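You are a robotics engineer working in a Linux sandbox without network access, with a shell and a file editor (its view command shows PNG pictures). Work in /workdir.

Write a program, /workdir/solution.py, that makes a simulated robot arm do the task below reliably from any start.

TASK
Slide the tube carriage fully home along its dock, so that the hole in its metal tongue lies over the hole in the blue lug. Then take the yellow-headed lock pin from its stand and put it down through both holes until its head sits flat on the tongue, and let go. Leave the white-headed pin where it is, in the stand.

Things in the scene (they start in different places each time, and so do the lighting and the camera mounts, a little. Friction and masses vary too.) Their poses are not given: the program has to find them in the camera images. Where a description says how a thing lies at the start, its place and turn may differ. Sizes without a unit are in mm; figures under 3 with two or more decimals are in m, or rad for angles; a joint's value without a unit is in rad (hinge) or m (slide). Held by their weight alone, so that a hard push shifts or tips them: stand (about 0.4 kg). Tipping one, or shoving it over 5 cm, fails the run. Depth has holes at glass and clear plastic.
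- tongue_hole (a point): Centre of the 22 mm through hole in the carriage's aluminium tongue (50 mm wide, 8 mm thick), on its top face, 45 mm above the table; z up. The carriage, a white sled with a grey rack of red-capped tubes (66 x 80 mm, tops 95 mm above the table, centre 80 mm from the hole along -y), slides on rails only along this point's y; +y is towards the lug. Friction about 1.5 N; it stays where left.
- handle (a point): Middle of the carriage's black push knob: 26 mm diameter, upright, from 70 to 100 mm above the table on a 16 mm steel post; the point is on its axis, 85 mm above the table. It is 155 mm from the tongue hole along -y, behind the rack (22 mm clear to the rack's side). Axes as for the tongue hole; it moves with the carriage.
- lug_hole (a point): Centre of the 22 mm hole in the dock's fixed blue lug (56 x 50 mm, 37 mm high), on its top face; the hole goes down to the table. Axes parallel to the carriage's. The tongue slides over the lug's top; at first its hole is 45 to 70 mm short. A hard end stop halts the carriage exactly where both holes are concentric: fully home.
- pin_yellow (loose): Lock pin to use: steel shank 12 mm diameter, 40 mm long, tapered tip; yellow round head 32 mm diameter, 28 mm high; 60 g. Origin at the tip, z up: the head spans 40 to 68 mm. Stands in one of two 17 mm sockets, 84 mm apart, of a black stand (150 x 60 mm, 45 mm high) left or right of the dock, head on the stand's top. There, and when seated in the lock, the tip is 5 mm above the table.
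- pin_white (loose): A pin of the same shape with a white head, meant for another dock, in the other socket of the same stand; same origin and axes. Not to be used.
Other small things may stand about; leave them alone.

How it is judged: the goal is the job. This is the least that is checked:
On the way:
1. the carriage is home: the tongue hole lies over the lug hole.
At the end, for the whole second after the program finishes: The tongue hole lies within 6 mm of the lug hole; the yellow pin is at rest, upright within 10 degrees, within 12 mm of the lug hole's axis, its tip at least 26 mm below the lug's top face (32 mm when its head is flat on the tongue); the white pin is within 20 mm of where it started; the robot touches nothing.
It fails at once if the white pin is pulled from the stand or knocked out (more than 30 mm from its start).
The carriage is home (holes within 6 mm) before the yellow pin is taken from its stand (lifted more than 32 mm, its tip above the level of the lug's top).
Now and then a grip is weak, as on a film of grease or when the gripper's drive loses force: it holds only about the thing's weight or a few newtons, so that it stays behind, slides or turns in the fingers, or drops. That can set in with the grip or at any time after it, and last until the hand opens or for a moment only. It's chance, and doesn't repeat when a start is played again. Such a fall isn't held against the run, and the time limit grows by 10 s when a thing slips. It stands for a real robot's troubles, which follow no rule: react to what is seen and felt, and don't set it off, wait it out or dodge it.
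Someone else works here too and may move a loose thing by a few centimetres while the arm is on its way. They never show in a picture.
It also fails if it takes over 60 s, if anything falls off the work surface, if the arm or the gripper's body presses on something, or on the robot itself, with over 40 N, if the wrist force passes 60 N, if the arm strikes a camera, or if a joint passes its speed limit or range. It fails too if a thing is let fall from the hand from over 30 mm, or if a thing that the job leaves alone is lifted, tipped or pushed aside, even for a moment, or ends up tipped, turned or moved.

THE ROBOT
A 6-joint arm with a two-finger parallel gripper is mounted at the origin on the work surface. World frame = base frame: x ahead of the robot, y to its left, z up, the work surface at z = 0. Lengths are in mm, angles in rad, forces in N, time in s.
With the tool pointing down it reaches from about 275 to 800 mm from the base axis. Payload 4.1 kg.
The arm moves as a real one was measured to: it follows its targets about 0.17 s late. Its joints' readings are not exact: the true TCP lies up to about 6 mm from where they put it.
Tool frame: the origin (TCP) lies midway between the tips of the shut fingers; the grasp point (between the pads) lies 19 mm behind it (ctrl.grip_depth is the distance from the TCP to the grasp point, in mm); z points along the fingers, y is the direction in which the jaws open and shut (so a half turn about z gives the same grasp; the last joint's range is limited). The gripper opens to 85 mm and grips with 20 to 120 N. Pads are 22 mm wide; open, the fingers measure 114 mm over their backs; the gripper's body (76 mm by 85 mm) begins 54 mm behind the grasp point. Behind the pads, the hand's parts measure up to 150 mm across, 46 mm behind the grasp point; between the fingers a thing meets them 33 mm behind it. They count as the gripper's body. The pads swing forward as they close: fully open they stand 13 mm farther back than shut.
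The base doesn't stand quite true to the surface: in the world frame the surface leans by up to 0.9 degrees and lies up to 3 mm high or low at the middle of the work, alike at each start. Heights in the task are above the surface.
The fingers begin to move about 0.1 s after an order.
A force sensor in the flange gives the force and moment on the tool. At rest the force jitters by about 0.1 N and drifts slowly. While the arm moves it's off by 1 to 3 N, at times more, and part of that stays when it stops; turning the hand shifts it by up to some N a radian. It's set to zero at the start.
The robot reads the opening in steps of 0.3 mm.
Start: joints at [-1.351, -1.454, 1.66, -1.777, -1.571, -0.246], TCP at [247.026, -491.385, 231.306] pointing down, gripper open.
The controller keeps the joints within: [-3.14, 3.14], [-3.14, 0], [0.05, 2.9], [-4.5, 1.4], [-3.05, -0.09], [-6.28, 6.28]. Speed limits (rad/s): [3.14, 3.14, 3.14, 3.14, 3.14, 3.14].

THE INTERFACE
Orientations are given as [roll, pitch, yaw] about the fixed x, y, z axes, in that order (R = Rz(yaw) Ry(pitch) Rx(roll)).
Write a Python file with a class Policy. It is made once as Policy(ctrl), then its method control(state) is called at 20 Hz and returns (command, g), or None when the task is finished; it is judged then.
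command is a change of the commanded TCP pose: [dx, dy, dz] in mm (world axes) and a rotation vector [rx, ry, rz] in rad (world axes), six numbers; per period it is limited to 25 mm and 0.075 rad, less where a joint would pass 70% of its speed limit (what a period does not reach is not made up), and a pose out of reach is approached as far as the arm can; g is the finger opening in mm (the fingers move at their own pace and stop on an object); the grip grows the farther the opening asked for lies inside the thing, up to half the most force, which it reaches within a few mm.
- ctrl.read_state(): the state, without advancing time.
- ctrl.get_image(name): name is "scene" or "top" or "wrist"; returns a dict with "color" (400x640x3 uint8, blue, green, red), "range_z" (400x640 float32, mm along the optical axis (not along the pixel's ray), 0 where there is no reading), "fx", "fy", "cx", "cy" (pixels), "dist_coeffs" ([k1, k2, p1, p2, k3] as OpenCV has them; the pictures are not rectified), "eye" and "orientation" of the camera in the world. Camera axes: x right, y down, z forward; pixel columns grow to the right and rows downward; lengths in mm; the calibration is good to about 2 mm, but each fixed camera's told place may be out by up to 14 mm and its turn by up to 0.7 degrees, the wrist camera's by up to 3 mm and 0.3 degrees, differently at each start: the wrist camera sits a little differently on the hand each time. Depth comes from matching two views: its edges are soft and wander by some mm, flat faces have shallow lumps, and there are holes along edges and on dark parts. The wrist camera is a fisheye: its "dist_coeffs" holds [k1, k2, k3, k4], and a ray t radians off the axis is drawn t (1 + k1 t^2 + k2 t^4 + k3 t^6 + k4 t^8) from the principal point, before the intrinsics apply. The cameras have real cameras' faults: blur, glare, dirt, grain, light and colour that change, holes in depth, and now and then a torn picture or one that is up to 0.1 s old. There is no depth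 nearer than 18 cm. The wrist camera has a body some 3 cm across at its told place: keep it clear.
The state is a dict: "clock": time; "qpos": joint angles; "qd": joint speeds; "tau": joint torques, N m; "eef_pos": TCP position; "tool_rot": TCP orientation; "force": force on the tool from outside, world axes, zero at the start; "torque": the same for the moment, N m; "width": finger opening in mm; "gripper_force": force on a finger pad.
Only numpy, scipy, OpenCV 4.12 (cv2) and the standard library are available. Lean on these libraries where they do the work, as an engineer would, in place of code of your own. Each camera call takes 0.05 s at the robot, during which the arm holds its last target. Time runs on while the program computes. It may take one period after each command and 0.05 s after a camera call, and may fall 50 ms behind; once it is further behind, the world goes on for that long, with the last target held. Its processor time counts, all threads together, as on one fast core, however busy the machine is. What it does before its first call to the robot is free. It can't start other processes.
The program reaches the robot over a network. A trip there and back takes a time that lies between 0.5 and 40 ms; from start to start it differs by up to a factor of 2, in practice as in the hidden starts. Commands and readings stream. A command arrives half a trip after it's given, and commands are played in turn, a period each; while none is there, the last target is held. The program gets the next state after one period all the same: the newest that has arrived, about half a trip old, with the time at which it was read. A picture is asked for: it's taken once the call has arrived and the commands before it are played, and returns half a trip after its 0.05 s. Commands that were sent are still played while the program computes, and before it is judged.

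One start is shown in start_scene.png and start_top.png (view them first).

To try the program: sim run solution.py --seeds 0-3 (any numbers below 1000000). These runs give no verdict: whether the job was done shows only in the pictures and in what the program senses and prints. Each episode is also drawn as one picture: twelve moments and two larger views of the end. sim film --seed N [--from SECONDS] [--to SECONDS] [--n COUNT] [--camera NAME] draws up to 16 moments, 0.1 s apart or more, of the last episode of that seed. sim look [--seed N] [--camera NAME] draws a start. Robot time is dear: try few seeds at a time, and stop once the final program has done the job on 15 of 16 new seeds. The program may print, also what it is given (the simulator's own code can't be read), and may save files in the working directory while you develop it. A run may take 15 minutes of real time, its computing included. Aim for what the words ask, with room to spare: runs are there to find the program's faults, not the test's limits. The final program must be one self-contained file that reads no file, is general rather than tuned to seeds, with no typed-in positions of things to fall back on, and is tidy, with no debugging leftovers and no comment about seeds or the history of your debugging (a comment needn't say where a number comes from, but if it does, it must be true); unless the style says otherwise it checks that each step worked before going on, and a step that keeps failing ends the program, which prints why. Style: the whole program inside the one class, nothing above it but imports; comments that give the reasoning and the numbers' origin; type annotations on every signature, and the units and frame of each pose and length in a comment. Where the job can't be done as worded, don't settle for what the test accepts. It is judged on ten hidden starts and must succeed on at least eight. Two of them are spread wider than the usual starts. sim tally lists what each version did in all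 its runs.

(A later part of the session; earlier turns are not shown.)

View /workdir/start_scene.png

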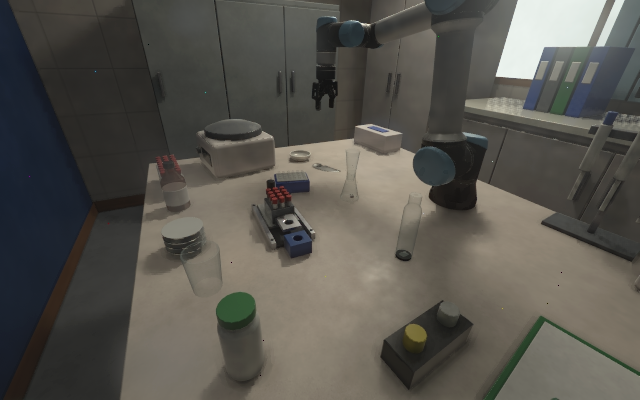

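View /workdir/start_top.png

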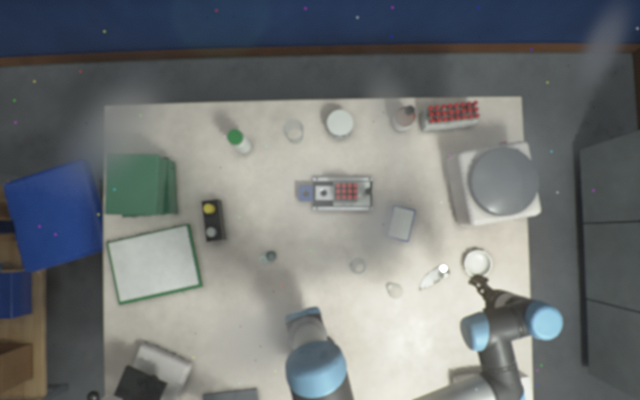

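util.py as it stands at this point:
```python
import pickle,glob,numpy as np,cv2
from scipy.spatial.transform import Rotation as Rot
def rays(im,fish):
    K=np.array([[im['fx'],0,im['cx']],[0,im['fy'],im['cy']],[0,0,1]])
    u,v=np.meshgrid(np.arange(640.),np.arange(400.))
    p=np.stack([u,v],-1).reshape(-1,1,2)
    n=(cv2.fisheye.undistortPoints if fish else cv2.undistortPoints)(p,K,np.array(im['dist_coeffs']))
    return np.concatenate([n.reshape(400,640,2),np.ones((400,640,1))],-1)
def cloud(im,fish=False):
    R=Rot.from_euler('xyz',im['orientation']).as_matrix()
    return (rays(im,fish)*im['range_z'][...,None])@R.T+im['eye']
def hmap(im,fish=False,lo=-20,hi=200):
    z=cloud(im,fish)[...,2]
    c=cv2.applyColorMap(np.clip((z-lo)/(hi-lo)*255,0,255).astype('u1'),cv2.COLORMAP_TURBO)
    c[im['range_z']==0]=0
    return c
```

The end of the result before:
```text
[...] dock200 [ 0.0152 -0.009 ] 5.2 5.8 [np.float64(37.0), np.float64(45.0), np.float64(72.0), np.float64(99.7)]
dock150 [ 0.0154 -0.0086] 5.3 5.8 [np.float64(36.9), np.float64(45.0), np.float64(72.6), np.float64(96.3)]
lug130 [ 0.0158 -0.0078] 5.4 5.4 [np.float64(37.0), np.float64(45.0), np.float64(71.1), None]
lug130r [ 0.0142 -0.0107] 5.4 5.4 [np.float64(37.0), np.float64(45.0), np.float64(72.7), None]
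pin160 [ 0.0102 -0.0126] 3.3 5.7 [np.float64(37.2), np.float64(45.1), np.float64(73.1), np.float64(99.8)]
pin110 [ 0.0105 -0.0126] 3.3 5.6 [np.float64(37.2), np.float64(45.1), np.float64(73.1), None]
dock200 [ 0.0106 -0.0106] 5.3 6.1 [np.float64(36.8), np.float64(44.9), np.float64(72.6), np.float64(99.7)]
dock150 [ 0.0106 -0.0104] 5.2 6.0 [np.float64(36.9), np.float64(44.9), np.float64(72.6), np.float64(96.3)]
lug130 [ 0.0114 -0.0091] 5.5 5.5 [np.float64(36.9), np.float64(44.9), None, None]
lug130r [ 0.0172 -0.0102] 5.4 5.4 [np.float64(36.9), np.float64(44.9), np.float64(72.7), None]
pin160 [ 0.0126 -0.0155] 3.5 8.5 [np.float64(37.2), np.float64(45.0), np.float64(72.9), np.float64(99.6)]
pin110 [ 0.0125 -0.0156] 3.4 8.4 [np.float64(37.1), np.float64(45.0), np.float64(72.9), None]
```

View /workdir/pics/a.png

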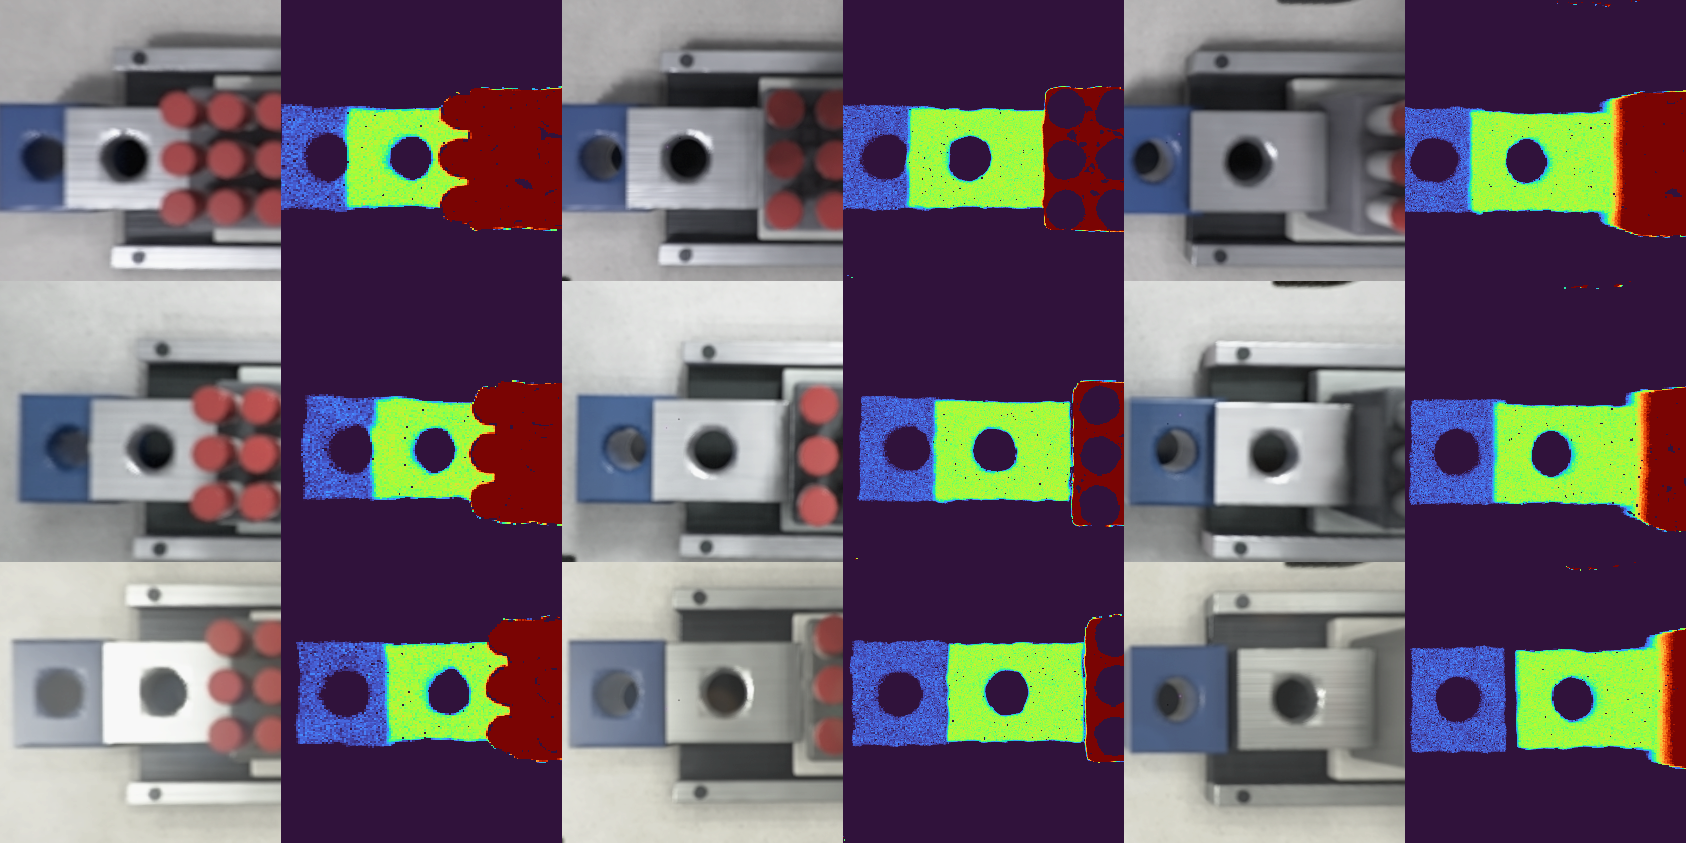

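```bash
cd /workdir; cat > solution.py <<'E'
from typing import Any, Generator, NamedTuple, Optional

import cv2
import numpy as np
from scipy.optimize import least_squares
from scipy.spatial.transform import Rotation


class Policy:
    """Push the tube carriage home, then lock it with the yellow pin.

    The fixed cameras (out by up to 14 mm and 0.7 degrees) only say where to look. Whatever is
    touched is measured by the wrist camera from just above it, so that the joints' reading
    error is nearly the same in the measurement and in the move that follows.

    Units are mm, rad, N and s. Points and directions are in the world frame unless marked
    "tool frame". A "height" is above the table, which is fitted anew in every picture.
    A "pose" is [x, y, z, yaw, pitch] of the TCP in the world frame, with roll = pi, so the jaws
    always open level. Yaw heads towards the wrist camera's side of the hand; pitch 0 points
    straight down, and a positive pitch leans the hand towards that heading.
    """

    # A step of the job is a generator that yields one command per period.
    Steps = Generator[np.ndarray, None, Any]

    class Failed(Exception):
        """A step kept failing; the message says why."""

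    class View(NamedTuple):
        """What one camera saw; the arrays are per pixel."""
        eye: np.ndarray      # camera position, mm, world
        axes: np.ndarray     # rotation from camera to world
        lens: tuple          # camera matrix (pixels), distortion coefficients
        points: np.ndarray   # mm, world; NaN where there is no depth
        heights: np.ndarray  # mm above the table; NaN likewise
        table: np.ndarray    # table plane, mm, world: z = table @ [x, y, 1]
        yellow: np.ndarray   # mask of the pin head's colour

    class Dock(NamedTuple):
        """The dock and its carriage as first found."""
        knob: np.ndarray     # centre of the knob's top, mm, world
        lug: np.ndarray      # centre of the lug hole's mouth, mm, world
        along: np.ndarray    # unit vector along the rails towards the lug, world
        gap: float           # mm that the carriage is short of home

    class Pin(NamedTuple):
        """The yellow pin's pose; in the world frame, or in the tool frame while it is held."""
        centre: np.ndarray   # middle of the head, mm
        axis: np.ndarray     # unit vector from the tip to the head

    # Sizes from the task description, mm.
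    HOLE_RADIUS, TONGUE_HEIGHT, LUG_HEIGHT = 11.0, 45.0, 37.0
    KNOB_RADIUS, KNOB_HEIGHT, KNOB_TO_HOLE, RACK_TO_HOLE = 13.0, 100.0, 155.0, 80.0
    HEAD_RADIUS, HEAD_HALF, SHANK_RADIUS, SHANK_LENGTH = 16.0, 14.0, 6.0, 40.0
    PAD_HALF = 11.0

    PERIOD = 0.05          # s, 20 Hz
    UP = np.array([0.0, 0.0, 1.0])
    RISE = np.array([0.0, 0.0, 1.0, 0.0, 0.0])  # 1 mm straight up, as a change of pose
    CRUISE_HEIGHT = 170.0  # mm, TCP: a held pin's tip then clears the knob by over 20 mm
    GRIP_OPENING = 22.0    # mm: 10 inside the head, for the full grip force
    CONTACT_FORCE = 5.0    # N: above the 1 to 3 N that the sensor is off while moving

    def __init__(self, ctrl: Any) -> None:
        self.ctrl = ctrl
        self.state: dict = {}
        self.pose = np.zeros(5)         # commanded pose
        self.opening = 85.0             # commanded finger opening, mm
        self.rays: dict = {}            # per camera: each pixel's ray at unit depth, camera frame
        self.table = np.zeros(3)        # latest table plane from the wrist camera, as in View
        self.camera = np.zeros(3)       # wrist camera's position, mm, tool frame
        self.tall = np.empty((0, 3))    # things taller than the dock: x, y (world), height; mm
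        self.job = self.run()

    def control(self, state: dict) -> Optional[tuple[np.ndarray, float]]:
        """Advance the job by one period."""
        self.state = state
        try:
            return next(self.job), self.opening
        except StopIteration:
            print("Done: the carriage is home and the yellow pin is seated.")
        except self.Failed as reason:
            print(f"Stopped: {reason}.")
        return None

    # ------------------------------------------------------------------ the job

    def run(self) -> Steps:
        """The whole job: survey, push the carriage home, lock it."""
        self.pose = self.measured_pose()
        rack, along, pin_place = self.survey()
        dock, found_rack = yield from self.measure_dock(rack, along)
        # The dock has now been seen by both cameras: the difference is the top camera's error.
        pin_place = pin_place + found_rack - rack
        self.tall[:, :2] += found_rack - rack
        hole, around_hole = yield from self.push_home(dock)

        # Each round starts from a fresh look at the pin, wherever the last one left it.
        yaw = self.heading(-dock.along)
        for _ in range(6):
            pin, view = yield from self.measure_pin(pin_place, yaw)
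            if self.is_seated(pin, hole):
                return
            pin_place = pin.centre[:2]
            grasp, opening = self.plan_grasp(pin, view, yaw)
            held = yield from self.pick(pin, grasp, opening)
            if held is not None:
                yield from self.insert(held, hole, dock.along, around_hole)
                pin_place = self.pose[:2].copy()
        pin, _ = yield from self.measure_pin(pin_place, yaw)
        if not self.is_seated(pin, hole):
            raise self.Failed("the pin is not seated after six tries")

    def survey(self) -> tuple[np.ndarray, np.ndarray, np.ndarray]:
        """Rough rack centre, rail direction and yellow pin place (world x, y; mm)."""
        for camera in ("top", "top", "scene"):
            view = self.look(camera, frames=3)
            if camera == "top":
                self.tall = self.tall_things(view)
            carriage = self.find_carriage(view)
            # In its stand the head spans 45 to 73 mm.
            head = self.yellow_points(view, 40.0, 85.0)
            if carriage is not None and head is not None:
                return *carriage, np.median(head[:, :2], axis=0)
        raise self.Failed("the fixed cameras don't show both the carriage and the yellow pin")

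    def measure_dock(self, rack: np.ndarray, along: np.ndarray) -> Steps:
        """Measure the dock from above; returns it and the rack's centre (world x, y; mm)."""
        for _ in range(4):
            # From here knob and lug are both in view even if the guess is 20 mm out.
            yield from self.travel(self.upright_pose(rack + 15 * along, 235.0, self.heading(-along)))
            view = self.look("wrist", frames=2)
            carriage = self.find_carriage(view)
            if carriage is None:
                continue
            rack, along = carriage
            hole_guess = rack + self.RACK_TO_HOLE * along
            tongue = self.fit_circle(view, hole_guess, self.TONGUE_HEIGHT, self.HOLE_RADIUS, True)
            knob = self.fit_circle(view, hole_guess - self.KNOB_TO_HOLE * along,
                                   self.KNOB_HEIGHT, self.KNOB_RADIUS, False)
            if tongue is None or knob is None:
                continue
            span = np.linalg.norm((tongue - knob)[:2])
            along = (tongue - knob)[:2] / span
            # The lug's hole is 45 to 70 mm ahead: search about the middle of that range.
            lug = self.fit_circle(view, tongue[:2] + 58 * along, self.LUG_HEIGHT,
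                                  self.HOLE_RADIUS, True, search=30.0)
            if lug is None or abs(span - self.KNOB_TO_HOLE) > 5:
                continue
            gap = float((lug - tongue)[:2] @ along)
            if np.linalg.norm((lug - tongue)[:2] - gap * along) < 4:
                dock = self.Dock(knob, lug, np.append(along, 0.0), gap)
                return dock, tongue[:2] - self.RACK_TO_HOLE * along
        raise self.Failed("the wrist camera can't make out the knob and both holes")

    def push_home(self, dock: Dock) -> Steps:
        """Push the knob with the shut fingers until the end stop is felt and the holes agree.

        Returns the tongue hole's centre and the obstacle points around it (mm, world).
        """
        yaw = self.heading(-dock.along)
        forward = np.append(dock.along, [0.0, 0.0])
        # TCP pose that touches the knob once it is home. The fingertips overlap the knob's top
        # 18 mm, which keeps them above the pins' heads should the stand be just behind the dock.
        home = np.array([*dock.knob, yaw, 0.0]) - 18 * self.RISE
        home += (dock.gap - self.KNOB_RADIUS - self.PAD_HALF) * forward
        gap = dock.gap
        for _ in range(3):
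            self.opening = 0.0
            behind = home - (gap + 10) * forward  # 10 mm: twice the wrist camera's worst error
            yield from self.travel(behind + 35 * self.RISE)
            if (yield from self.feel(behind, 60.0)):
                raise self.Failed("something is in the way behind the knob")
            # Creep over the last part, as the arm goes on for 0.17 s after the stop is felt.
            # The threshold is raised by twice the rails' 1.5 N of friction.
            force = self.CONTACT_FORCE + 3
            stopped = yield from self.feel(home + 8 * forward, 50.0, creep=15.0, force=force)
            yield from self.move(self.pose - 8 * forward)

            self.opening = 60.0
            yield from self.travel(self.upright_pose(dock.lug[:2], self.CRUISE_HEIGHT, yaw))
            view = self.look("wrist", frames=2)
            hole = self.fit_circle(view, dock.lug[:2], self.TONGUE_HEIGHT, self.HOLE_RADIUS, True,
                                   search=max(gap, 20.0))
            if hole is not None:
                gap = float((dock.lug - hole) @ dock.along)
                if stopped and abs(gap) < 3:  # the two holes are each measured to about 1.5 mm
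                    return hole, self.obstacles(view)
        raise self.Failed("the carriage won't go home")

    def measure_pin(self, place: np.ndarray, yaw: float) -> Steps:
        """Find the yellow pin, at rest, near place (world x, y; mm); returns it and the view."""
        self.opening = 85.0  # wide open, the fingers hide least
        height = self.CRUISE_HEIGHT
        for _ in range(8):
            yield from self.travel(self.upright_pose(place, height, yaw))
            view = self.look("wrist")
            head = self.yellow_points(view)
            if head is None:
                # Out of sight: ask the fixed cameras, and look again from higher up.
                height = self.CRUISE_HEIGHT + 80
                for camera in ("top", "scene"):
                    head = self.yellow_points(self.look(camera, frames=2))
                    if head is not None:
                        place = np.median(head[:, :2], axis=0)
                        break
                continue
            height = self.CRUISE_HEIGHT
            place = np.median(head[:, :2], axis=0)
            if np.linalg.norm(place - self.pose[:2]) > 35:
                continue
            # Two pictures that agree rule out a torn one, and a pin that is still rolling.
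            first = self.fit_pin(view)
            for _ in range(4):
                yield from self.wait(0.1)
                view = self.look("wrist")
                pin = self.fit_pin(view)
                if first and pin and np.linalg.norm(pin.centre - first.centre) < 1.5 \
                        and pin.axis @ first.axis > np.cos(0.1):
                    return pin, view
                first = pin
        raise self.Failed("the yellow pin can't be found at rest")

    def is_seated(self, pin: Pin, hole: np.ndarray) -> bool:
        """Whether the head is flat on the tongue with the shank in the hole (mm, world)."""
        offset = pin.centre - hole - self.HEAD_HALF * self.UP
        # The shank has 5 mm of play in the hole; 3 mm more is allowed for measuring.
        return bool(pin.axis[2] > np.cos(0.1) and abs(offset[2]) < 2.5
                    and np.linalg.norm(offset[:2]) < 8)

    def pick(self, pin: Pin, grasp: np.ndarray, opening: float) -> Steps:
        """Grip the head at the pose grasp, from opening (mm), and lift it.

        Returns the pin in the tool frame, or None if it has to be looked for again.
        """
        self.opening = opening
        yield from self.travel(grasp + 40 * self.RISE)
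        # Someone may have moved the pin meanwhile: check above it, and again before closing.
        if not self.is_seen_at(pin.centre):
            return None
        blocked = yield from self.feel(grasp, 60.0)
        if blocked or not self.is_seen_at(pin.centre):
            return None
        self.opening = self.GRIP_OPENING
        yield from self.wait_for_fingers()
        gripped = self.sight_line()
        if not self.is_holding() or gripped is None:
            yield from self.release()
            return None

        axes = self.rotation(grasp).as_matrix()
        centre = axes.T @ (pin.centre - grasp[:3])
        # The jaws have centred the head. Taking its sideways place from the camera that also
        # measures the hole cancels that camera's mounting error.
        centre[1] = self.camera[1] + gripped[1] * np.linalg.norm(centre - self.camera)

        # Look first while the tip is still in its socket, then when it is well clear. A pin
        # that slides in the fingers is put back and gripped afresh.
        for lift in (20.0, 60.0):
            yield from self.move(grasp + lift * self.RISE, speed=200.0)
            if not self.is_holding():
                print("The pin slipped out of the fingers; trying again.")
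                return None
            seen = self.sight_line()
            # Sliding 1 mm down turns the sight line by 0.003 rad.
            if seen is None or np.linalg.norm(seen - gripped) > 0.008:
                print("The pin is sliding in the fingers; putting it back for a new grip.")
                yield from self.feel(grasp, 30.0)
                yield from self.release()
                return None
        self.gripped = gripped
        return self.Pin(centre, axes.T @ pin.axis)

    def insert(self, held: Pin, hole: np.ndarray, along: np.ndarray, around: np.ndarray) -> Steps:
        """Carry the held pin (tool frame) to the hole, seat it and let go.

        hole and the obstacle points around it are in mm, world; along is the rails' direction.
        Returns early, hand empty, if the pin is lost on the way.
        """
        seat = self.plan_seat(held, hole, along, around)
        axes = self.rotation(seat).as_matrix()
        # Hover with the hole in sight just ahead of the held head, which hides all that lies
        # more than 20 degrees off the tool's axis.
        sight = axes @ [-np.sin(0.22), 0.0, np.cos(0.22)]
        eye = axes @ self.camera
        hover_z = hole[2] - self.TONGUE_HEIGHT + self.CRUISE_HEIGHT
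        distance = (hole[2] - hover_z - eye[2]) / sight[2]
        hover = np.array([*(hole - distance * sight - eye), *seat[3:]])
        if not (yield from self.travel(hover, carrying=True)):
            print("The pin was dropped on the way; looking for it.")
            return
        again = self.fit_circle(self.look("wrist", frames=2), hole[:2], self.TONGUE_HEIGHT,
                                self.HOLE_RADIUS, True)
        if again is not None and np.linalg.norm(again - hole) < 8:
            seat[:3] += again - hole
        seen = self.sight_line()
        # A pin that has slid in the fingers hangs lower, by at most the 22 mm that were gripped.
        slid = 0.0 if seen is not None and np.linalg.norm(seen - self.gripped) < 0.008 else 22.0

        # Should the tip land on the tongue, try 6 mm off in each direction: the tapered tip
        # finds the hole from a little more than the shank's 5 mm of play.
        for offset in ((0, 0), (6, 0), (-6, 0), (0, 6), (0, -6)):
            target = seat + [*(Rotation.from_euler("z", seat[3]).apply([*offset, 0])), 0, 0]
            above = target + (self.SHANK_LENGTH + 8 + slid) * self.RISE
            if not (yield from self.move(above, speed=200.0, carrying=True)):
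                print("The pin was dropped over the dock; looking for it.")
                return
            # Aim 3 mm past the seat, so that the head is felt to land.
            yield from self.feel(target - 3 * self.RISE, 25.0, creep=7.0 + slid, give_way=True)
            if self.pose[2] - target[2] < 5 + slid or not self.is_holding():
                yield from self.release()
                return
        yield from self.move(above)
        raise self.Failed("the pin won't go into the hole")

    def release(self) -> Steps:
        """Open the fingers 8 mm clear of the head on each side and rise above it."""
        self.opening = 2 * self.HEAD_RADIUS + 16
        yield from self.wait_for_fingers()
        yield from self.move(self.pose + 45 * self.RISE, speed=200.0, settle=False)

    def is_holding(self) -> bool:
        """Whether the head is between the pads: without it they close to GRIP_OPENING."""
        return bool(self.state["width"] > 2 * self.HEAD_RADIUS - 6)

    # ------------------------------------------------------------------ planning

    def plan_grasp(self, pin: Pin, view: View, yaw: float) -> tuple[np.ndarray, float]:
        """A pose that grips the head clear of all else, and the opening (mm) to come in with."""
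        points = self.obstacles(view)
        points = points[self.pin_distance(points, pin) > 5]
        lean = float(np.arccos(pin.axis[2]))
        if lean < 0.15:
            # Upright: any yaw grips it, so stay near the one wanted at the hole. The fingertips
            # stop 5.5 mm above the head's underside.
            reach = self.HEAD_HALF - 5.5
            turns = [(yaw + turn, 0.0) for turn in self.nearest_first(np.pi)]
        elif lean < 1.9:
            # Fallen: the jaws must cross its axis, and standing it up will pitch the hand by the
            # pin's lean. Share that between here and the hole, at most 1 rad at either. The pads'
            # corners hang lower on a leaning hand, so the grip is shallower.
            reach = 4.0
            towards = self.heading(pin.axis)
            pitches = [lean / 2 + turn for turn in self.nearest_first(0.6, 0.15)]
            turns = [turn for pitch in pitches if max(abs(pitch), lean - pitch) <= 1.0
                     for turn in ((towards, pitch), (towards + np.pi, -pitch))]
        else:
            raise self.Failed("the pin has landed on its head, and the hand can't turn it over")
        options = []
        for opening in (60.0, 46.0):
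            for turn in turns:
                pose = np.array([*pin.centre, *turn])
                pose[:3] += self.rotation(pose).apply([0.0, 0.0, reach])
                options.append((pose, opening))
        return self.first_clear(options, points, "there is no room to grip the pin where it lies")

    def plan_seat(self, held: Pin, hole: np.ndarray, along: np.ndarray,
                  around: np.ndarray) -> np.ndarray:
        """The pose that stands the held pin (tool frame) in the hole (mm, world)."""
        pitch = -float(np.arctan2(held.axis[0], -held.axis[2]))
        # Jaws across the rails, and any lean away from the rack.
        yaw = self.heading(along if pitch > 0.15 else -along)
        options = []
        for turn in self.nearest_first(1.1):
            pose = np.array([*(hole + self.HEAD_HALF * self.UP), yaw + turn, pitch])
            pose[:3] -= self.rotation(pose).apply(held.centre)
            options.append((pose, 2 * self.HEAD_RADIUS + 16))
        return self.first_clear(options, around, "there is no room for the hand at the hole")[0]

    def first_clear(self, options: list, points: np.ndarray,
                    reason: str) -> tuple[np.ndarray, float]:
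        """The first (pose, opening in mm) with full room from the points (mm, world).

        Failing that, the roomiest one, if it has at least a third of the room wanted.
        """
        rooms = []
        for pose, opening in options:
            rooms.append(self.room(pose, opening, points))
            if rooms[-1] >= 1:
                return pose, opening
        if not rooms or max(rooms) < 1 / 3:
            raise self.Failed(reason)
        return options[int(np.argmax(rooms))]

    def room(self, pose: np.ndarray, opening: float, points: np.ndarray) -> float:
        """The hand's least distance from the points (mm, world), as a share of what is wanted."""
        if not 290 < np.linalg.norm((pose[:3] - self.rotation(pose).apply([0, 0, 250]))[:2]) < 790:
            return 0.0  # the wrist, about 250 mm behind the TCP, would be out of reach
        local = self.rotation(pose).inv().apply(points - pose[:3])
        local[:, 1] = np.abs(local[:, 1])
        eye_x, _, eye_z = self.camera
        # Boxes round the parts, from the robot's description: low corner, high corner (mm, tool
        # frame, mirrored in y) and the distance wanted (mm).
        parts = (((-11, 16, -50), (11, opening / 2 + 15, 0), 3.0),                    # finger
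                 ((-20, 0, -130), (20, 75, -50), 9.0),                                # linkage
                 ((-38, 0, -200), (38, 43, -73), 12.0),                               # body
                 ((-60, 0, -320), (60, 60, -200), 20.0),                              # wrist
                 ((0, 0, eye_z - 20), (eye_x + 20, 24, eye_z + 20), 20.0))            # camera
        shares = [np.linalg.norm(local - np.clip(local, low, high), axis=1) / wanted
                  for low, high, wanted in parts]
        return float(np.sort(np.min(shares, axis=0))[2])  # two stray points don't count

    @staticmethod
    def nearest_first(limit: float, step: float = 0.26) -> np.ndarray:
        """Angles 0, +step, -step, +2 step, ... up to limit (rad)."""
        angles = np.arange(step, limit + 1e-6, step)
        return np.append(0.0, np.column_stack([angles, -angles]))

    @staticmethod
    def heading(direction: np.ndarray) -> float:
        """Yaw (rad) of a world direction."""
        return float(np.arctan2(direction[1], direction[0]))

    @staticmethod
    def rotation(pose: np.ndarray) -> Rotation:
        """Rotation from the tool frame to the world at a pose."""
        return Rotation.from_euler("xyz", [np.pi, pose[4], pose[3]])

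    def upright_pose(self, place: np.ndarray, height: float, yaw: float) -> np.ndarray:
        """Pose pointing down at height (mm above the table) over place (world x, y; mm)."""
        return np.array([*place, self.table @ [*place, 1.0] + height, yaw, 0.0])

    # ------------------------------------------------------------------ moving

    def measured_pose(self) -> np.ndarray:
        """The pose as the joints read it, its yaw on the same turn as the commanded one."""
        _, pitch, yaw = self.state["tool_rot"]
        return self.unwound(np.array([*self.state["eef_pos"], yaw, pitch]))

    def unwound(self, pose: np.ndarray) -> np.ndarray:
        """The same pose with the yaw that is nearest to the commanded one."""
        turns = np.round((pose[3] - self.pose[3]) / (2 * np.pi))
        return pose - [0.0, 0.0, 0.0, 2 * np.pi * turns, 0.0]

    def step_to(self, pose: np.ndarray) -> np.ndarray:
        """The command that takes the commanded pose to pose in one period."""
        turn = self.rotation(pose) * self.rotation(self.pose).inv()
        command = np.concatenate([pose[:3] - self.pose[:3], turn.as_rotvec()])
        self.pose = pose.copy()
        return command

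    def wait(self, seconds: float) -> Steps:
        """Hold still."""
        for _ in range(round(seconds / self.PERIOD)):
            yield np.zeros(6)

    def wait_for_fingers(self) -> Steps:
        """Hold still until the fingers have stopped, for 2 s at most."""
        yield from self.wait(0.2)  # they start 0.1 s after the order
        for _ in range(18):
            before = self.state["width"]
            yield from self.wait(0.1)
            if abs(self.state["width"] - before) < 0.2:  # less than one 0.3 mm step
                return

    def settle(self) -> Steps:
        """Hold still until the arm has caught up and stopped, for 1 s at most."""
        yield from self.wait(0.2)  # it follows 0.17 s late
        for _ in range(16):
            yield from self.wait(self.PERIOD)
            if np.abs(self.state["qd"]).max() < 0.004:  # rad/s: about 2 mm/s at the TCP
                return

    def move(self, target: np.ndarray, speed: float = 400.0, settle: bool = True,
             carrying: bool = False) -> Steps:
        """Go straight to the pose target, at speed (mm/s) at most, starting and ending gently.

        Returns False if it was carrying the pin and lost it; the arm then stops where it is.
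        """
        target = self.unwound(target)
        if abs(target[3]) > 4.7:  # go the long way round rather than near the last joint's limit
            target[3] -= np.copysign(2 * np.pi, target[3])
        for _ in range(3):
            start, change = self.pose, target - self.pose
            distance = np.linalg.norm(change[:3])
            # A half cosine peaks at pi/2 times its mean speed. 1.3 rad/s is under the 1.5 rad/s
            # that commands may ask for; the last term keeps the acceleration to 1 m/s^2.
            seconds = max(np.pi / 2 * distance / speed,
                          np.pi / 2 * np.linalg.norm(change[3:]) / 1.3,
                          np.pi * np.sqrt(distance / 2000))
            count = int(seconds / self.PERIOD) + 1
            for share in (1 - np.cos(np.linspace(0, np.pi, count + 1)[1:])) / 2:
                if carrying and not self.is_holding():
                    return False
                yield self.step_to(start + share * change)
            if not settle:
                return True
            yield from self.settle()
            reached = self.measured_pose()
            if np.linalg.norm((reached - target)[:3]) < 1 and np.abs(reached - target)[3:].max() < 0.01:
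                return not carrying or self.is_holding()
            # The controller doesn't make up what it had to cut short: go on from where it is.
            self.pose = reached
        raise self.Failed("the arm can't reach a pose it needs")

    def travel(self, target: np.ndarray, carrying: bool = False) -> Steps:
        """Go up, across and down to the pose target; returns False if the pin is lost."""
        start, path = self.pose[:2], target[:2] - self.pose[:2]
        shares = np.clip((self.tall[:, :2] - start) @ path / max(path @ path, 1.0), 0, 1)
        aside = np.linalg.norm(self.tall[:, :2] - start - np.outer(shares, path), axis=1)
        # Pass 70 mm over tall things (a held pin hangs 50 mm below the TCP). Those more than
        # 50 mm aside count for less, as the hand widens upwards by under 45 degrees.
        needed = self.tall[:, 2] + 70 - np.maximum(aside - 50, 0)
        height = np.max(needed, initial=self.CRUISE_HEIGHT)
        level = max(self.upright_pose(target[:2], height, 0.0)[2], target[2])
        corners = []
        if level > self.pose[2] + 10:
            corners.append(self.pose + (level - self.pose[2]) * self.RISE)
        if level > target[2] + 10:
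            corners.append(target + (level - target[2]) * self.RISE)
        for corner in corners:
            if not (yield from self.move(corner, settle=False, carrying=carrying)):
                return False
        return (yield from self.move(target, carrying=carrying))

    def feel(self, target: np.ndarray, speed: float, creep: float = 0.0,
             force: float = CONTACT_FORCE, give_way: bool = False) -> Steps:
        """Go straight towards the pose target until force (N) resists; returns whether it did.

        speed is in mm/s; the last creep mm are taken at 8 mm/s. With give_way the hand yields
        to sideways force. After a contact the arm is left just touching.
        """
        rest = self.state["force"].copy()
        left = float(np.linalg.norm((target - self.pose)[:3]))
        direction = (target - self.pose)[:3] / left
        pace, lingered = 0.0, 0
        while lingered < 5:  # periods, for the arm to catch up at the end
            felt = self.state["force"] - rest
            if -felt @ direction > force or np.linalg.norm(felt) > 20:
                # Take back the lead that the commands have over the arm.
                lead = (self.pose - self.measured_pose())[:3] @ direction
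                yield self.step_to(self.pose - np.append(max(lead, 0.0) * direction, [0, 0]))
                yield from self.settle()
                return True
            # Speed up and slow down at 200 mm/s^2: jerks would read as force.
            pace = min(speed, pace + 200 * self.PERIOD, np.sqrt(8 ** 2 + 400 * max(left - creep, 0)))
            advance = min(left, pace * self.PERIOD)
            left -= advance
            lingered += left == 0
            shift = advance * direction
            sideways = felt - (felt @ direction) * direction
            if give_way and np.linalg.norm(sideways) > 3:
                shift = shift + 0.3 * sideways / np.linalg.norm(sideways)
            yield self.step_to(self.pose + np.append(shift, [0, 0]))
        return False

    # ------------------------------------------------------------------ seeing

    def picture(self, camera: str) -> dict:
        """One picture from the robot, with its lens and axes in the form used here."""
        image = self.ctrl.get_image(camera)
        matrix = np.array([[image["fx"], 0, image["cx"]], [0, image["fy"], image["cy"]], [0, 0, 1]])
        lens = (matrix, np.asarray(image["dist_coeffs"], float))
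        if camera not in self.rays:
            rows, columns = image["range_z"].shape
            pixels = np.dstack(np.meshgrid(np.arange(columns), np.arange(rows))).astype(np.float32)
            undistort = cv2.fisheye.undistortPoints if camera == "wrist" else cv2.undistortPoints
            flat = undistort(pixels.reshape(-1, 1, 2), *lens).reshape(rows, columns, 2)
            self.rays[camera] = np.dstack([flat, np.ones((rows, columns), np.float32)])
        if camera == "wrist":
            tool = Rotation.from_euler("xyz", self.state["tool_rot"])
            self.camera = tool.inv().apply(image["eye"] - self.state["eef_pos"])
        axes = Rotation.from_euler("xyz", image["orientation"]).as_matrix()
        return {**image, "lens": lens, "axes": axes}

    def look(self, camera: str, frames: int = 1) -> View:
        """A view with the arm at rest. More frames fill the depth holes that come and go."""
        images = [self.picture(camera) for _ in range(frames)]
        image = images[-1]
        depth = image["range_z"]
        for earlier in images[:-1]:
            depth = np.where(depth > 0, depth, earlier["range_z"])
        depth = np.where(depth > 0, depth, np.nan)
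        points = (self.rays[camera] * depth[..., None]) @ image["axes"].T + image["eye"]
        table = self.fit_table(points)
        if camera == "wrist":
            self.table = table
        heights = points[..., 2] - points[..., :2] @ table[:2] - table[2]
        return self.View(image["eye"], image["axes"], image["lens"], points, heights, table,
                         self.yellow_mask(image["color"], np.abs(heights) < 4))

    def fit_table(self, points: np.ndarray) -> np.ndarray:
        """The plane z = table @ [x, y, 1] that most low points lie on (mm, world), by RANSAC."""
        sample = points[::7, ::7].reshape(-1, 3)
        sample = sample[np.abs(sample[:, 2]) < 35]  # the lean and a camera's error, together
        if len(sample) < 100:
            raise self.Failed("a camera doesn't see the table")
        design = np.column_stack([sample[:, :2], np.ones(len(sample))])
        triples = np.random.default_rng(0).integers(len(sample), size=(80, 3))
        planes = (np.linalg.pinv(design[triples]) @ sample[triples, 2:])[..., 0]
        table = planes[np.argmax((np.abs(planes @ design.T - sample[:, 2]) < 2.5).sum(axis=1))]
        for _ in range(2):
            near = np.abs(design @ table - sample[:, 2]) < 3
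            table = np.linalg.lstsq(design[near], sample[near, 2], rcond=None)[0]
        return table

    @staticmethod
    def yellow_mask(colour: np.ndarray, neutral: np.ndarray) -> np.ndarray:
        """Yellow pixels, after balancing the light's colour on the pixels marked neutral."""
        white = np.median(colour[::4, ::4][neutral[::4, ::4]], axis=0)
        balanced = cv2.GaussianBlur(colour, (3, 3), 0) * (160 / np.maximum(white, 1)).astype(np.float32)
        blue, green, red = cv2.split(balanced)
        # Red caps lack green and green lids lack red; the 30 keeps dark grain from counting.
        low, high = np.minimum(red, green), np.maximum(red, green)
        return (low - blue > 0.17 * (high + 30)) & (low > 0.65 * high)

    @staticmethod
    def largest_blob(mask: np.ndarray) -> np.ndarray:
        """The mask's largest connected part."""
        count, labels, stats, _ = cv2.connectedComponentsWithStats(mask.astype(np.uint8))
        return labels == 1 + np.argmax(stats[1:, cv2.CC_STAT_AREA]) if count > 1 else mask

    def yellow_points(self, view: View, low: float = 3.0,
                      high: float = 135.0) -> Optional[np.ndarray]:
        """Points (mm, world) of the largest yellow patch in reach between two heights (mm)."""
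        in_reach = np.hypot(view.points[..., 0], view.points[..., 1]) < 830
        found = view.points[self.largest_blob(
            view.yellow & in_reach & (view.heights > low) & (view.heights < high))]
        if len(found) == 0:
            return None
        pixel = np.linalg.norm(found[0] - view.eye) / view.lens[0][0, 0]  # its size there, mm
        return found if len(found) * pixel ** 2 > 200 else None  # a quarter of the head's top

    def sight_line(self) -> Optional[np.ndarray]:
        """Unit vector (tool frame) from the wrist camera to the head, which is too near for depth."""
        image = self.picture("wrist")
        grey = cv2.cvtColor(image["color"], cv2.COLOR_BGR2GRAY)
        blob = self.largest_blob(self.yellow_mask(image["color"], grey >= np.median(grey)))
        if blob.sum() < 1000:  # the head covers some 8000 pixels from this near
            return None
        ray = image["axes"] @ self.rays["wrist"][blob].mean(axis=0)
        return self.rotation(self.pose).inv().apply(ray / np.linalg.norm(ray))

    def is_seen_at(self, centre: np.ndarray) -> bool:
        """Whether the wrist camera shows the head within 6 mm of centre (mm, world)."""
        seen = self.sight_line()
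        expected = self.rotation(self.pose).inv().apply(centre - self.pose[:3]) - self.camera
        return seen is not None and bool(np.linalg.norm(np.cross(seen, expected)) < 6)

    def find_carriage(self, view: View) -> Optional[tuple[np.ndarray, np.ndarray]]:
        """The rack's centre (world x, y; mm) and the direction to the lug, from heights alone."""
        cell, size = 5.0, 400  # mm and cells: a map 1 m to each side of the base
        seen = (view.heights > -10) & (np.abs(view.points[..., :2]) < 780).all(axis=2)
        cells = np.round(view.points[seen][:, :2] / cell).astype(int) + size // 2
        relief = np.full((size, size), -np.inf)
        np.maximum.at(relief, tuple(cells.T), view.heights[seen])

        # Spots on the carriage: x, y from the rack's centre, lowest and highest height (mm).
        spots = [(x, y, 62, 102) for x in (-24, 0, 24) for y in (-30, 0, 30)]        # rack
        spots += [(x, -75 + y, 85, 108) for x in (-5, 5) for y in (-5, 5)] * 2       # knob
        spots += [(x, y, 39, 52) for x in (-17, 17) for y in (65, 80, 95)]           # tongue
        spots += [(x, y, 30, 43) for x in (-18, 18) for y in (132, 143)]             # lug
        spots += [(x, y, -10, 33) for x in (-44, 44) for y in range(-75, 150, 30)]   # beside
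        spots += [(x, y, -10, 33) for x in (-20, 20) for y in (-52, -98)]            # behind
        spots = np.array(spots, float)
        racks = cv2.blur(((relief > 62) & (relief < 102)).astype(np.float32), (11, 11))
        centres = np.argwhere(racks > 0.5)
        best, found = 0.7, None  # the share of spots that must fit
        for angle in np.radians(np.arange(0, 360, 3)):
            along = np.array([np.cos(angle), np.sin(angle)])
            offsets = np.outer(spots[:, 0], [along[1], -along[0]]) + np.outer(spots[:, 1], along)
            at = centres[:, None] + np.round(offsets / cell).astype(int)
            heights = relief[at[..., 0], at[..., 1]]
            # A spot that is hidden counts for half.
            scores = np.where(np.isinf(heights), 0.5,
                              (heights > spots[:, 2]) & (heights < spots[:, 3])).mean(axis=1)
            if np.max(scores, initial=0) > best:
                best = scores.max()
                found = (centres[scores == best].mean(axis=0) - size // 2) * cell, along
        return found

    def fit_circle(self, view: View, guess: np.ndarray, height: float, radius: float,
                   is_hole: bool, search: float = 18.0) -> Optional[np.ndarray]:
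        """Centre (mm, world) of a round hole in a level face, or of a round level top.

        The face is at height (mm above the table); the centre is sought within search mm of
        guess (world x, y) in a wrist view.
        """
        cell, band = 0.5, 5.0  # mm: the grid, and the width compared on each side of the edge
        half = round((radius + band) / cell)
        reach = round(search / cell)
        steps = np.arange(-half - reach, half + reach + 1) * cell
        places = np.dstack(np.meshgrid(guess[0] + steps, guess[1] + steps))
        face = np.dstack([places, places @ view.table[:2] + view.table[2] + height])
        local = (face - view.eye) @ view.axes
        pixels = cv2.fisheye.distortPoints((local[..., :2] / local[..., 2:]).reshape(-1, 1, 2),
                                           *view.lens).reshape(places.shape).astype(np.float32)
        # +1 where the ray ends on the face, -1 where it goes past, 0 where hidden or unknown.
        evidence = (np.abs(view.heights - height) < 3).astype(np.float32) - (view.heights < height - 3)
        evidence = cv2.remap(evidence, pixels, None, cv2.INTER_LINEAR)
        outside = np.hypot(*np.mgrid[-half:half + 1, -half:half + 1]) * cell - radius
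        template = (np.sign(outside) * (np.abs(outside) < band) * (1 if is_hole else -1))
        template = (template / np.abs(template).sum()).astype(np.float32)
        _, score, _, (column, row) = cv2.minMaxLoc(cv2.matchTemplate(evidence, template, cv2.TM_CCORR))
        # A plain face scores about 0.2 and a perfect circle 1.
        return face[row + half, column + half] if score > 0.55 else None

    def fit_pin(self, view: View) -> Optional[Pin]:
        """The yellow pin's pose (world) in a wrist view, however it stands or lies."""
        head = self.yellow_points(view._replace(yellow=view.yellow & self.is_smooth(view)))
        if head is None:
            return None
        head = head[::len(head) // 250 + 1]

        def as_pin(values: np.ndarray) -> "Policy.Pin":
            """values: the head's centre (mm, world) and an axis of any length."""
            return self.Pin(values[:3], values[3:] / np.linalg.norm(values[3:]))

        def head_misfit(values: np.ndarray) -> np.ndarray:
            """Distances (mm) from the head's surface, and a term that fixes the axis' length."""
            distances = self.cylinder_distance(head, *as_pin(values), self.HEAD_RADIUS, self.HEAD_HALF)
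            return np.append(distances, np.linalg.norm(values[3:]) - 1)

        # The head is about as long as it is wide, so start from each way it might point.
        inward = head.mean(axis=0) - view.eye
        centre = head.mean(axis=0) + 13 * inward / np.linalg.norm(inward)
        fits = [least_squares(head_misfit, [*centre, *axis], loss="soft_l1", max_nfev=25,
                              x_scale=[1, 1, 1, 0.1, 0.1, 0.1])
                for axis in ((0, 0, 1), (1, 0, 0), (0, 1, 0), (0.7, 0.7, 0), (0.7, -0.7, 0))]
        best = fits[int(np.argmin([fit.cost for fit in fits]))]
        if np.median(np.abs(best.fun)) > 1.5:
            return None
        centre, axis = as_pin(best.x)
        axis = axis * np.sign(axis[2])

        # The shank shows which end is which; if it is nowhere in sight it is under the head.
        others = view.points[~view.yellow & (view.heights > 3)]
        others = others[np.linalg.norm(others - centre, axis=1) < 60]
        counts = [np.sum(np.abs(self.shank_distance(others, self.Pin(centre, side * axis))) < 2.5)
                  for side in (1, -1)]
        if counts[1] > max(counts[0], 100):
            axis = -axis
        if axis[2] < np.cos(0.15):
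            return self.Pin(centre, axis)
        # Upright, only the flat top shows well: its outline places the head best.
        top = centre[2] + self.HEAD_HALF - view.table @ [*centre[:2], 1.0]
        circle = self.fit_circle(view, centre[:2], top, self.HEAD_RADIUS, False, search=6.0)
        if circle is None:
            return None
        flat = axis[2] > np.cos(0.05)  # within the fit's scatter of standing flat
        return self.Pin(circle - self.HEAD_HALF * (self.UP if flat else axis),
                        self.UP if flat else axis)

    @staticmethod
    def cylinder_distance(points: np.ndarray, centre: np.ndarray, axis: np.ndarray,
                          radius: float, half: float) -> np.ndarray:
        """Signed distances of points from a solid cylinder of half length half (mm, one frame)."""
        axial = (points - centre) @ axis
        radial = np.linalg.norm(points - centre - np.outer(axial, axis), axis=1) - radius
        axial = np.abs(axial) - half
        return (np.hypot(np.maximum(radial, 0), np.maximum(axial, 0))
                + np.minimum(np.maximum(radial, axial), 0))

    def shank_distance(self, points: np.ndarray, pin: Pin) -> np.ndarray:
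        """Signed distances of points from the pin's shank (mm, world)."""
        half = self.SHANK_LENGTH / 2
        middle = pin.centre - (self.HEAD_HALF + half) * pin.axis
        return self.cylinder_distance(points, middle, pin.axis, self.SHANK_RADIUS, half)

    def pin_distance(self, points: np.ndarray, pin: Pin) -> np.ndarray:
        """Signed distances of points from the whole pin (mm, world)."""
        return np.minimum(self.shank_distance(points, pin),
                          self.cylinder_distance(points, *pin, self.HEAD_RADIUS, self.HEAD_HALF))

    @staticmethod
    def is_smooth(view: View) -> np.ndarray:
        """Pixels away from steps in height, where soft depth puts points in mid air."""
        heights = cv2.medianBlur(np.nan_to_num(view.heights, nan=-100).astype(np.float32), 3)
        return cv2.morphologyEx(heights, cv2.MORPH_GRADIENT, np.ones((3, 3), np.uint8)) < 5

    def obstacles(self, view: View) -> np.ndarray:
        """Points (mm, world) that the hand must avoid: all in a wrist view, and the tall things."""
        near = view.points[::3, ::3][(self.is_smooth(view) & (view.heights > 4))[::3, ::3]]
        floor = self.tall[:, :2] @ view.table[:2] + view.table[2]
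        return np.vstack([near, self.tall + np.outer(floor, self.UP)])

    def tall_things(self, view: View) -> np.ndarray:
        """x, y (world) and height (mm) of all that the top view shows taller than the dock."""
        # Above 220 mm there is only the arm.
        solid = ((view.heights > self.KNOB_HEIGHT + 12) & (view.heights < 220)).astype(np.uint8)
        solid = cv2.morphologyEx(solid, cv2.MORPH_OPEN, np.ones((2, 2), np.uint8)) > 0
        things = [np.column_stack([view.points[solid][:, :2], view.heights[solid]])]
        # Glass shows as a wide hole that stays in every frame. Its height can't be seen, so
        # its rays are taken as blocked up to 190 mm, like the tallest things that can.
        glass = cv2.morphologyEx(np.isnan(view.heights).astype(np.uint8), cv2.MORPH_OPEN,
                                 cv2.getStructuringElement(cv2.MORPH_ELLIPSE, (7, 7))) > 0
        rays = self.rays["top"][glass] @ view.axes.T
        for height in (40.0, 90.0, 140.0, 190.0):
            things.append(view.eye + rays * ((height - view.eye[2]) / rays[:, 2:]))
        things = np.vstack(things)[::2]
        return things[np.hypot(things[:, 0], things[:, 1]) < 950]
E
cat > t3.py <<'E'
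from util import *
from solution import Policy
import time
class C:
    def get_image(s,n): s.k+=1; return s.d[n] if not(n=='top' and s.k%2) else s.d['top2']
for f in sorted(glob.glob('data/s0*')):
    c=C();c.k=0;c.d=pickle.load(open(f,'rb'));p=Policy(c);p.state=c.d['st'];t=time.time()
    r=p.survey();t=time.time()-t
    v=p.look('scene');y=p.yellow_points(v,40,85)
    print(np.round(r,2).tolist(),len(p.tall),round(t,2),'scene',p.find_carriage(v),None if y is None else np.median(y,0).round())
for f in sorted(glob.glob('data/s1*')):
    S,L=pickle.load(open(f,'rb'));print()
    for nm,im,im2,st in S:
        c=C();c.k=0;c.d={'wrist':im};p=Policy(c);p.state=st;v=p.look('wrist');t=time.time()
        if nm.startswith('dock200'):
            r,a=p.find_carriage(v);T=p.fit_circle(v,r+80*a,45,11,True);K=p.fit_circle(v,r-75*a,100,13,False);Lg=p.fit_circle(v,r+138*a,37,11,True,30)
            print(nm,r,a,T,K,Lg,np.linalg.norm((T-K)[:2]))
        if nm.startswith('lug'): print(nm,p.fit_circle(v,T,45,11,True),p.fit_circle(v,Lg,37,11,True))
        if nm.startswith('pin'): print(nm,p.fit_pin(v),round(time.time()-t,2))
E
OMP_NUM_THREADS=1 python3 t3.py
```

```text
[[555.0, -100.0], [-0.05, 1.0], [529.88, -374.75]] 9212 0.07 scene (array([560., -85.]), array([-0.05233596,  0.99862953])) [ 537. -355.   60.]
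[[455.0, -140.0], [0.26, 0.97], [493.68, -334.32]] 9702 0.06 scene (array([ 445., -130.]), array([0.20791169, 0.9781476 ])) [ 483. -324.   49.]
[[555.0, 90.0], [-0.31, 0.95], [479.02, -249.31]] 9980 0.06 scene (array([570.,  75.]), array([-0.25881905,  0.96592583])) [ 499. -254.   52.]
[[545.0, 15.0], [0.31, 0.95], [436.76, -198.53]] 8991 0.06 scene (array([540.,  15.]), array([0.25881905, 0.96592583])) [ 437. -194.   66.]
[[680.0, -105.0], [0.16, 0.99], [498.79, 220.91]] 9912 0.06 scene (array([685., -90.]), array([0.10452846, 0.9945219 ])) [511. 227.  70.]
[[640.0, -122.5], [0.21, 0.98], [449.37, -369.73]] 8480 0.06 scene (array([ 645., -115.]), array([0.20791169, 0.9781476 ])) [ 462. -361.   75.]
[[665.0, -140.0], [0.05, 1.0], [374.85, 356.61]] 9267 0.06 scene (array([ 670., -130.]), array([0.05233596, 0.99862953])) [396. 361.  71.]
[[565.0, 5.0], [0.16, 0.99], [515.23, -262.34]] 9699 0.07 scene (array([560.,  20.]), array([0.20791169, 0.9781476 ])) [ 508. -245.   59.]

dock200 [560. -95.] [6.123234e-17 1.000000e+00] [553.5        -15.          52.63201118] [ 559.5        -166.5         109.03456305] [551.5         31.5         44.19901659] 151.61876532936154
lug130 [553.5        -13.5         52.68078198] [551.          31.5         44.29931495]
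lug130r [555.        -11.5        52.6889285] [553.          33.          44.17390794]
pin160 Pin(centre=array([ 531.04693168, -369.55609078,   69.71316454]), axis=array([0., 0., 1.])) 0.05
pin110 None 0.04

dock200 [ 650. -120.] [0.30901699 0.95105652] [667.22135955 -48.9154787   50.65645549] [ 627.82372542 -197.32923872  106.40016445] [679.64434522  -4.25420075  42.4413041 ] 153.5539570961084
lug130 [667.72135955 -48.4154787   50.76192961] [679.14434522  -3.75420075  42.59681517]
lug130r [670.22135955 -46.9154787   50.86423732] [681.64434522  -2.25420075  42.54337917]
pin160 Pin(centre=array([ 460.71518569, -377.51538775,   65.04096179]), axis=array([0., 0., 1.])) 0.05
pin110 Pin(centre=array([ 461.1004185 , -377.67928872,   64.99876925]), axis=array([0., 0., 1.])) 0.05

dock200 [ 450. -140.] [0.30901699 0.95105652] [470.72135955 -64.9154787   50.55709933] [ 433.32372542 -211.82923872  106.69910065] [484.14434522 -10.75420075  42.1322573 ] 151.59893114162708
lug130 [470.72135955 -63.4154787   50.65034202] [485.14434522  -8.75420075  42.31065072]
lug130r [473.72135955 -66.4154787   50.60592984] [487.14434522 -12.25420075  42.27514424]
pin160 Pin(centre=array([ 486.13649123, -343.50467194,   67.55535053]), axis=array([0., 0., 1.])) 0.04
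pin110 Pin(centre=array([ 485.59097105, -342.25549327,   67.42918224]), axis=array([0., 0., 1.])) 0.03
```

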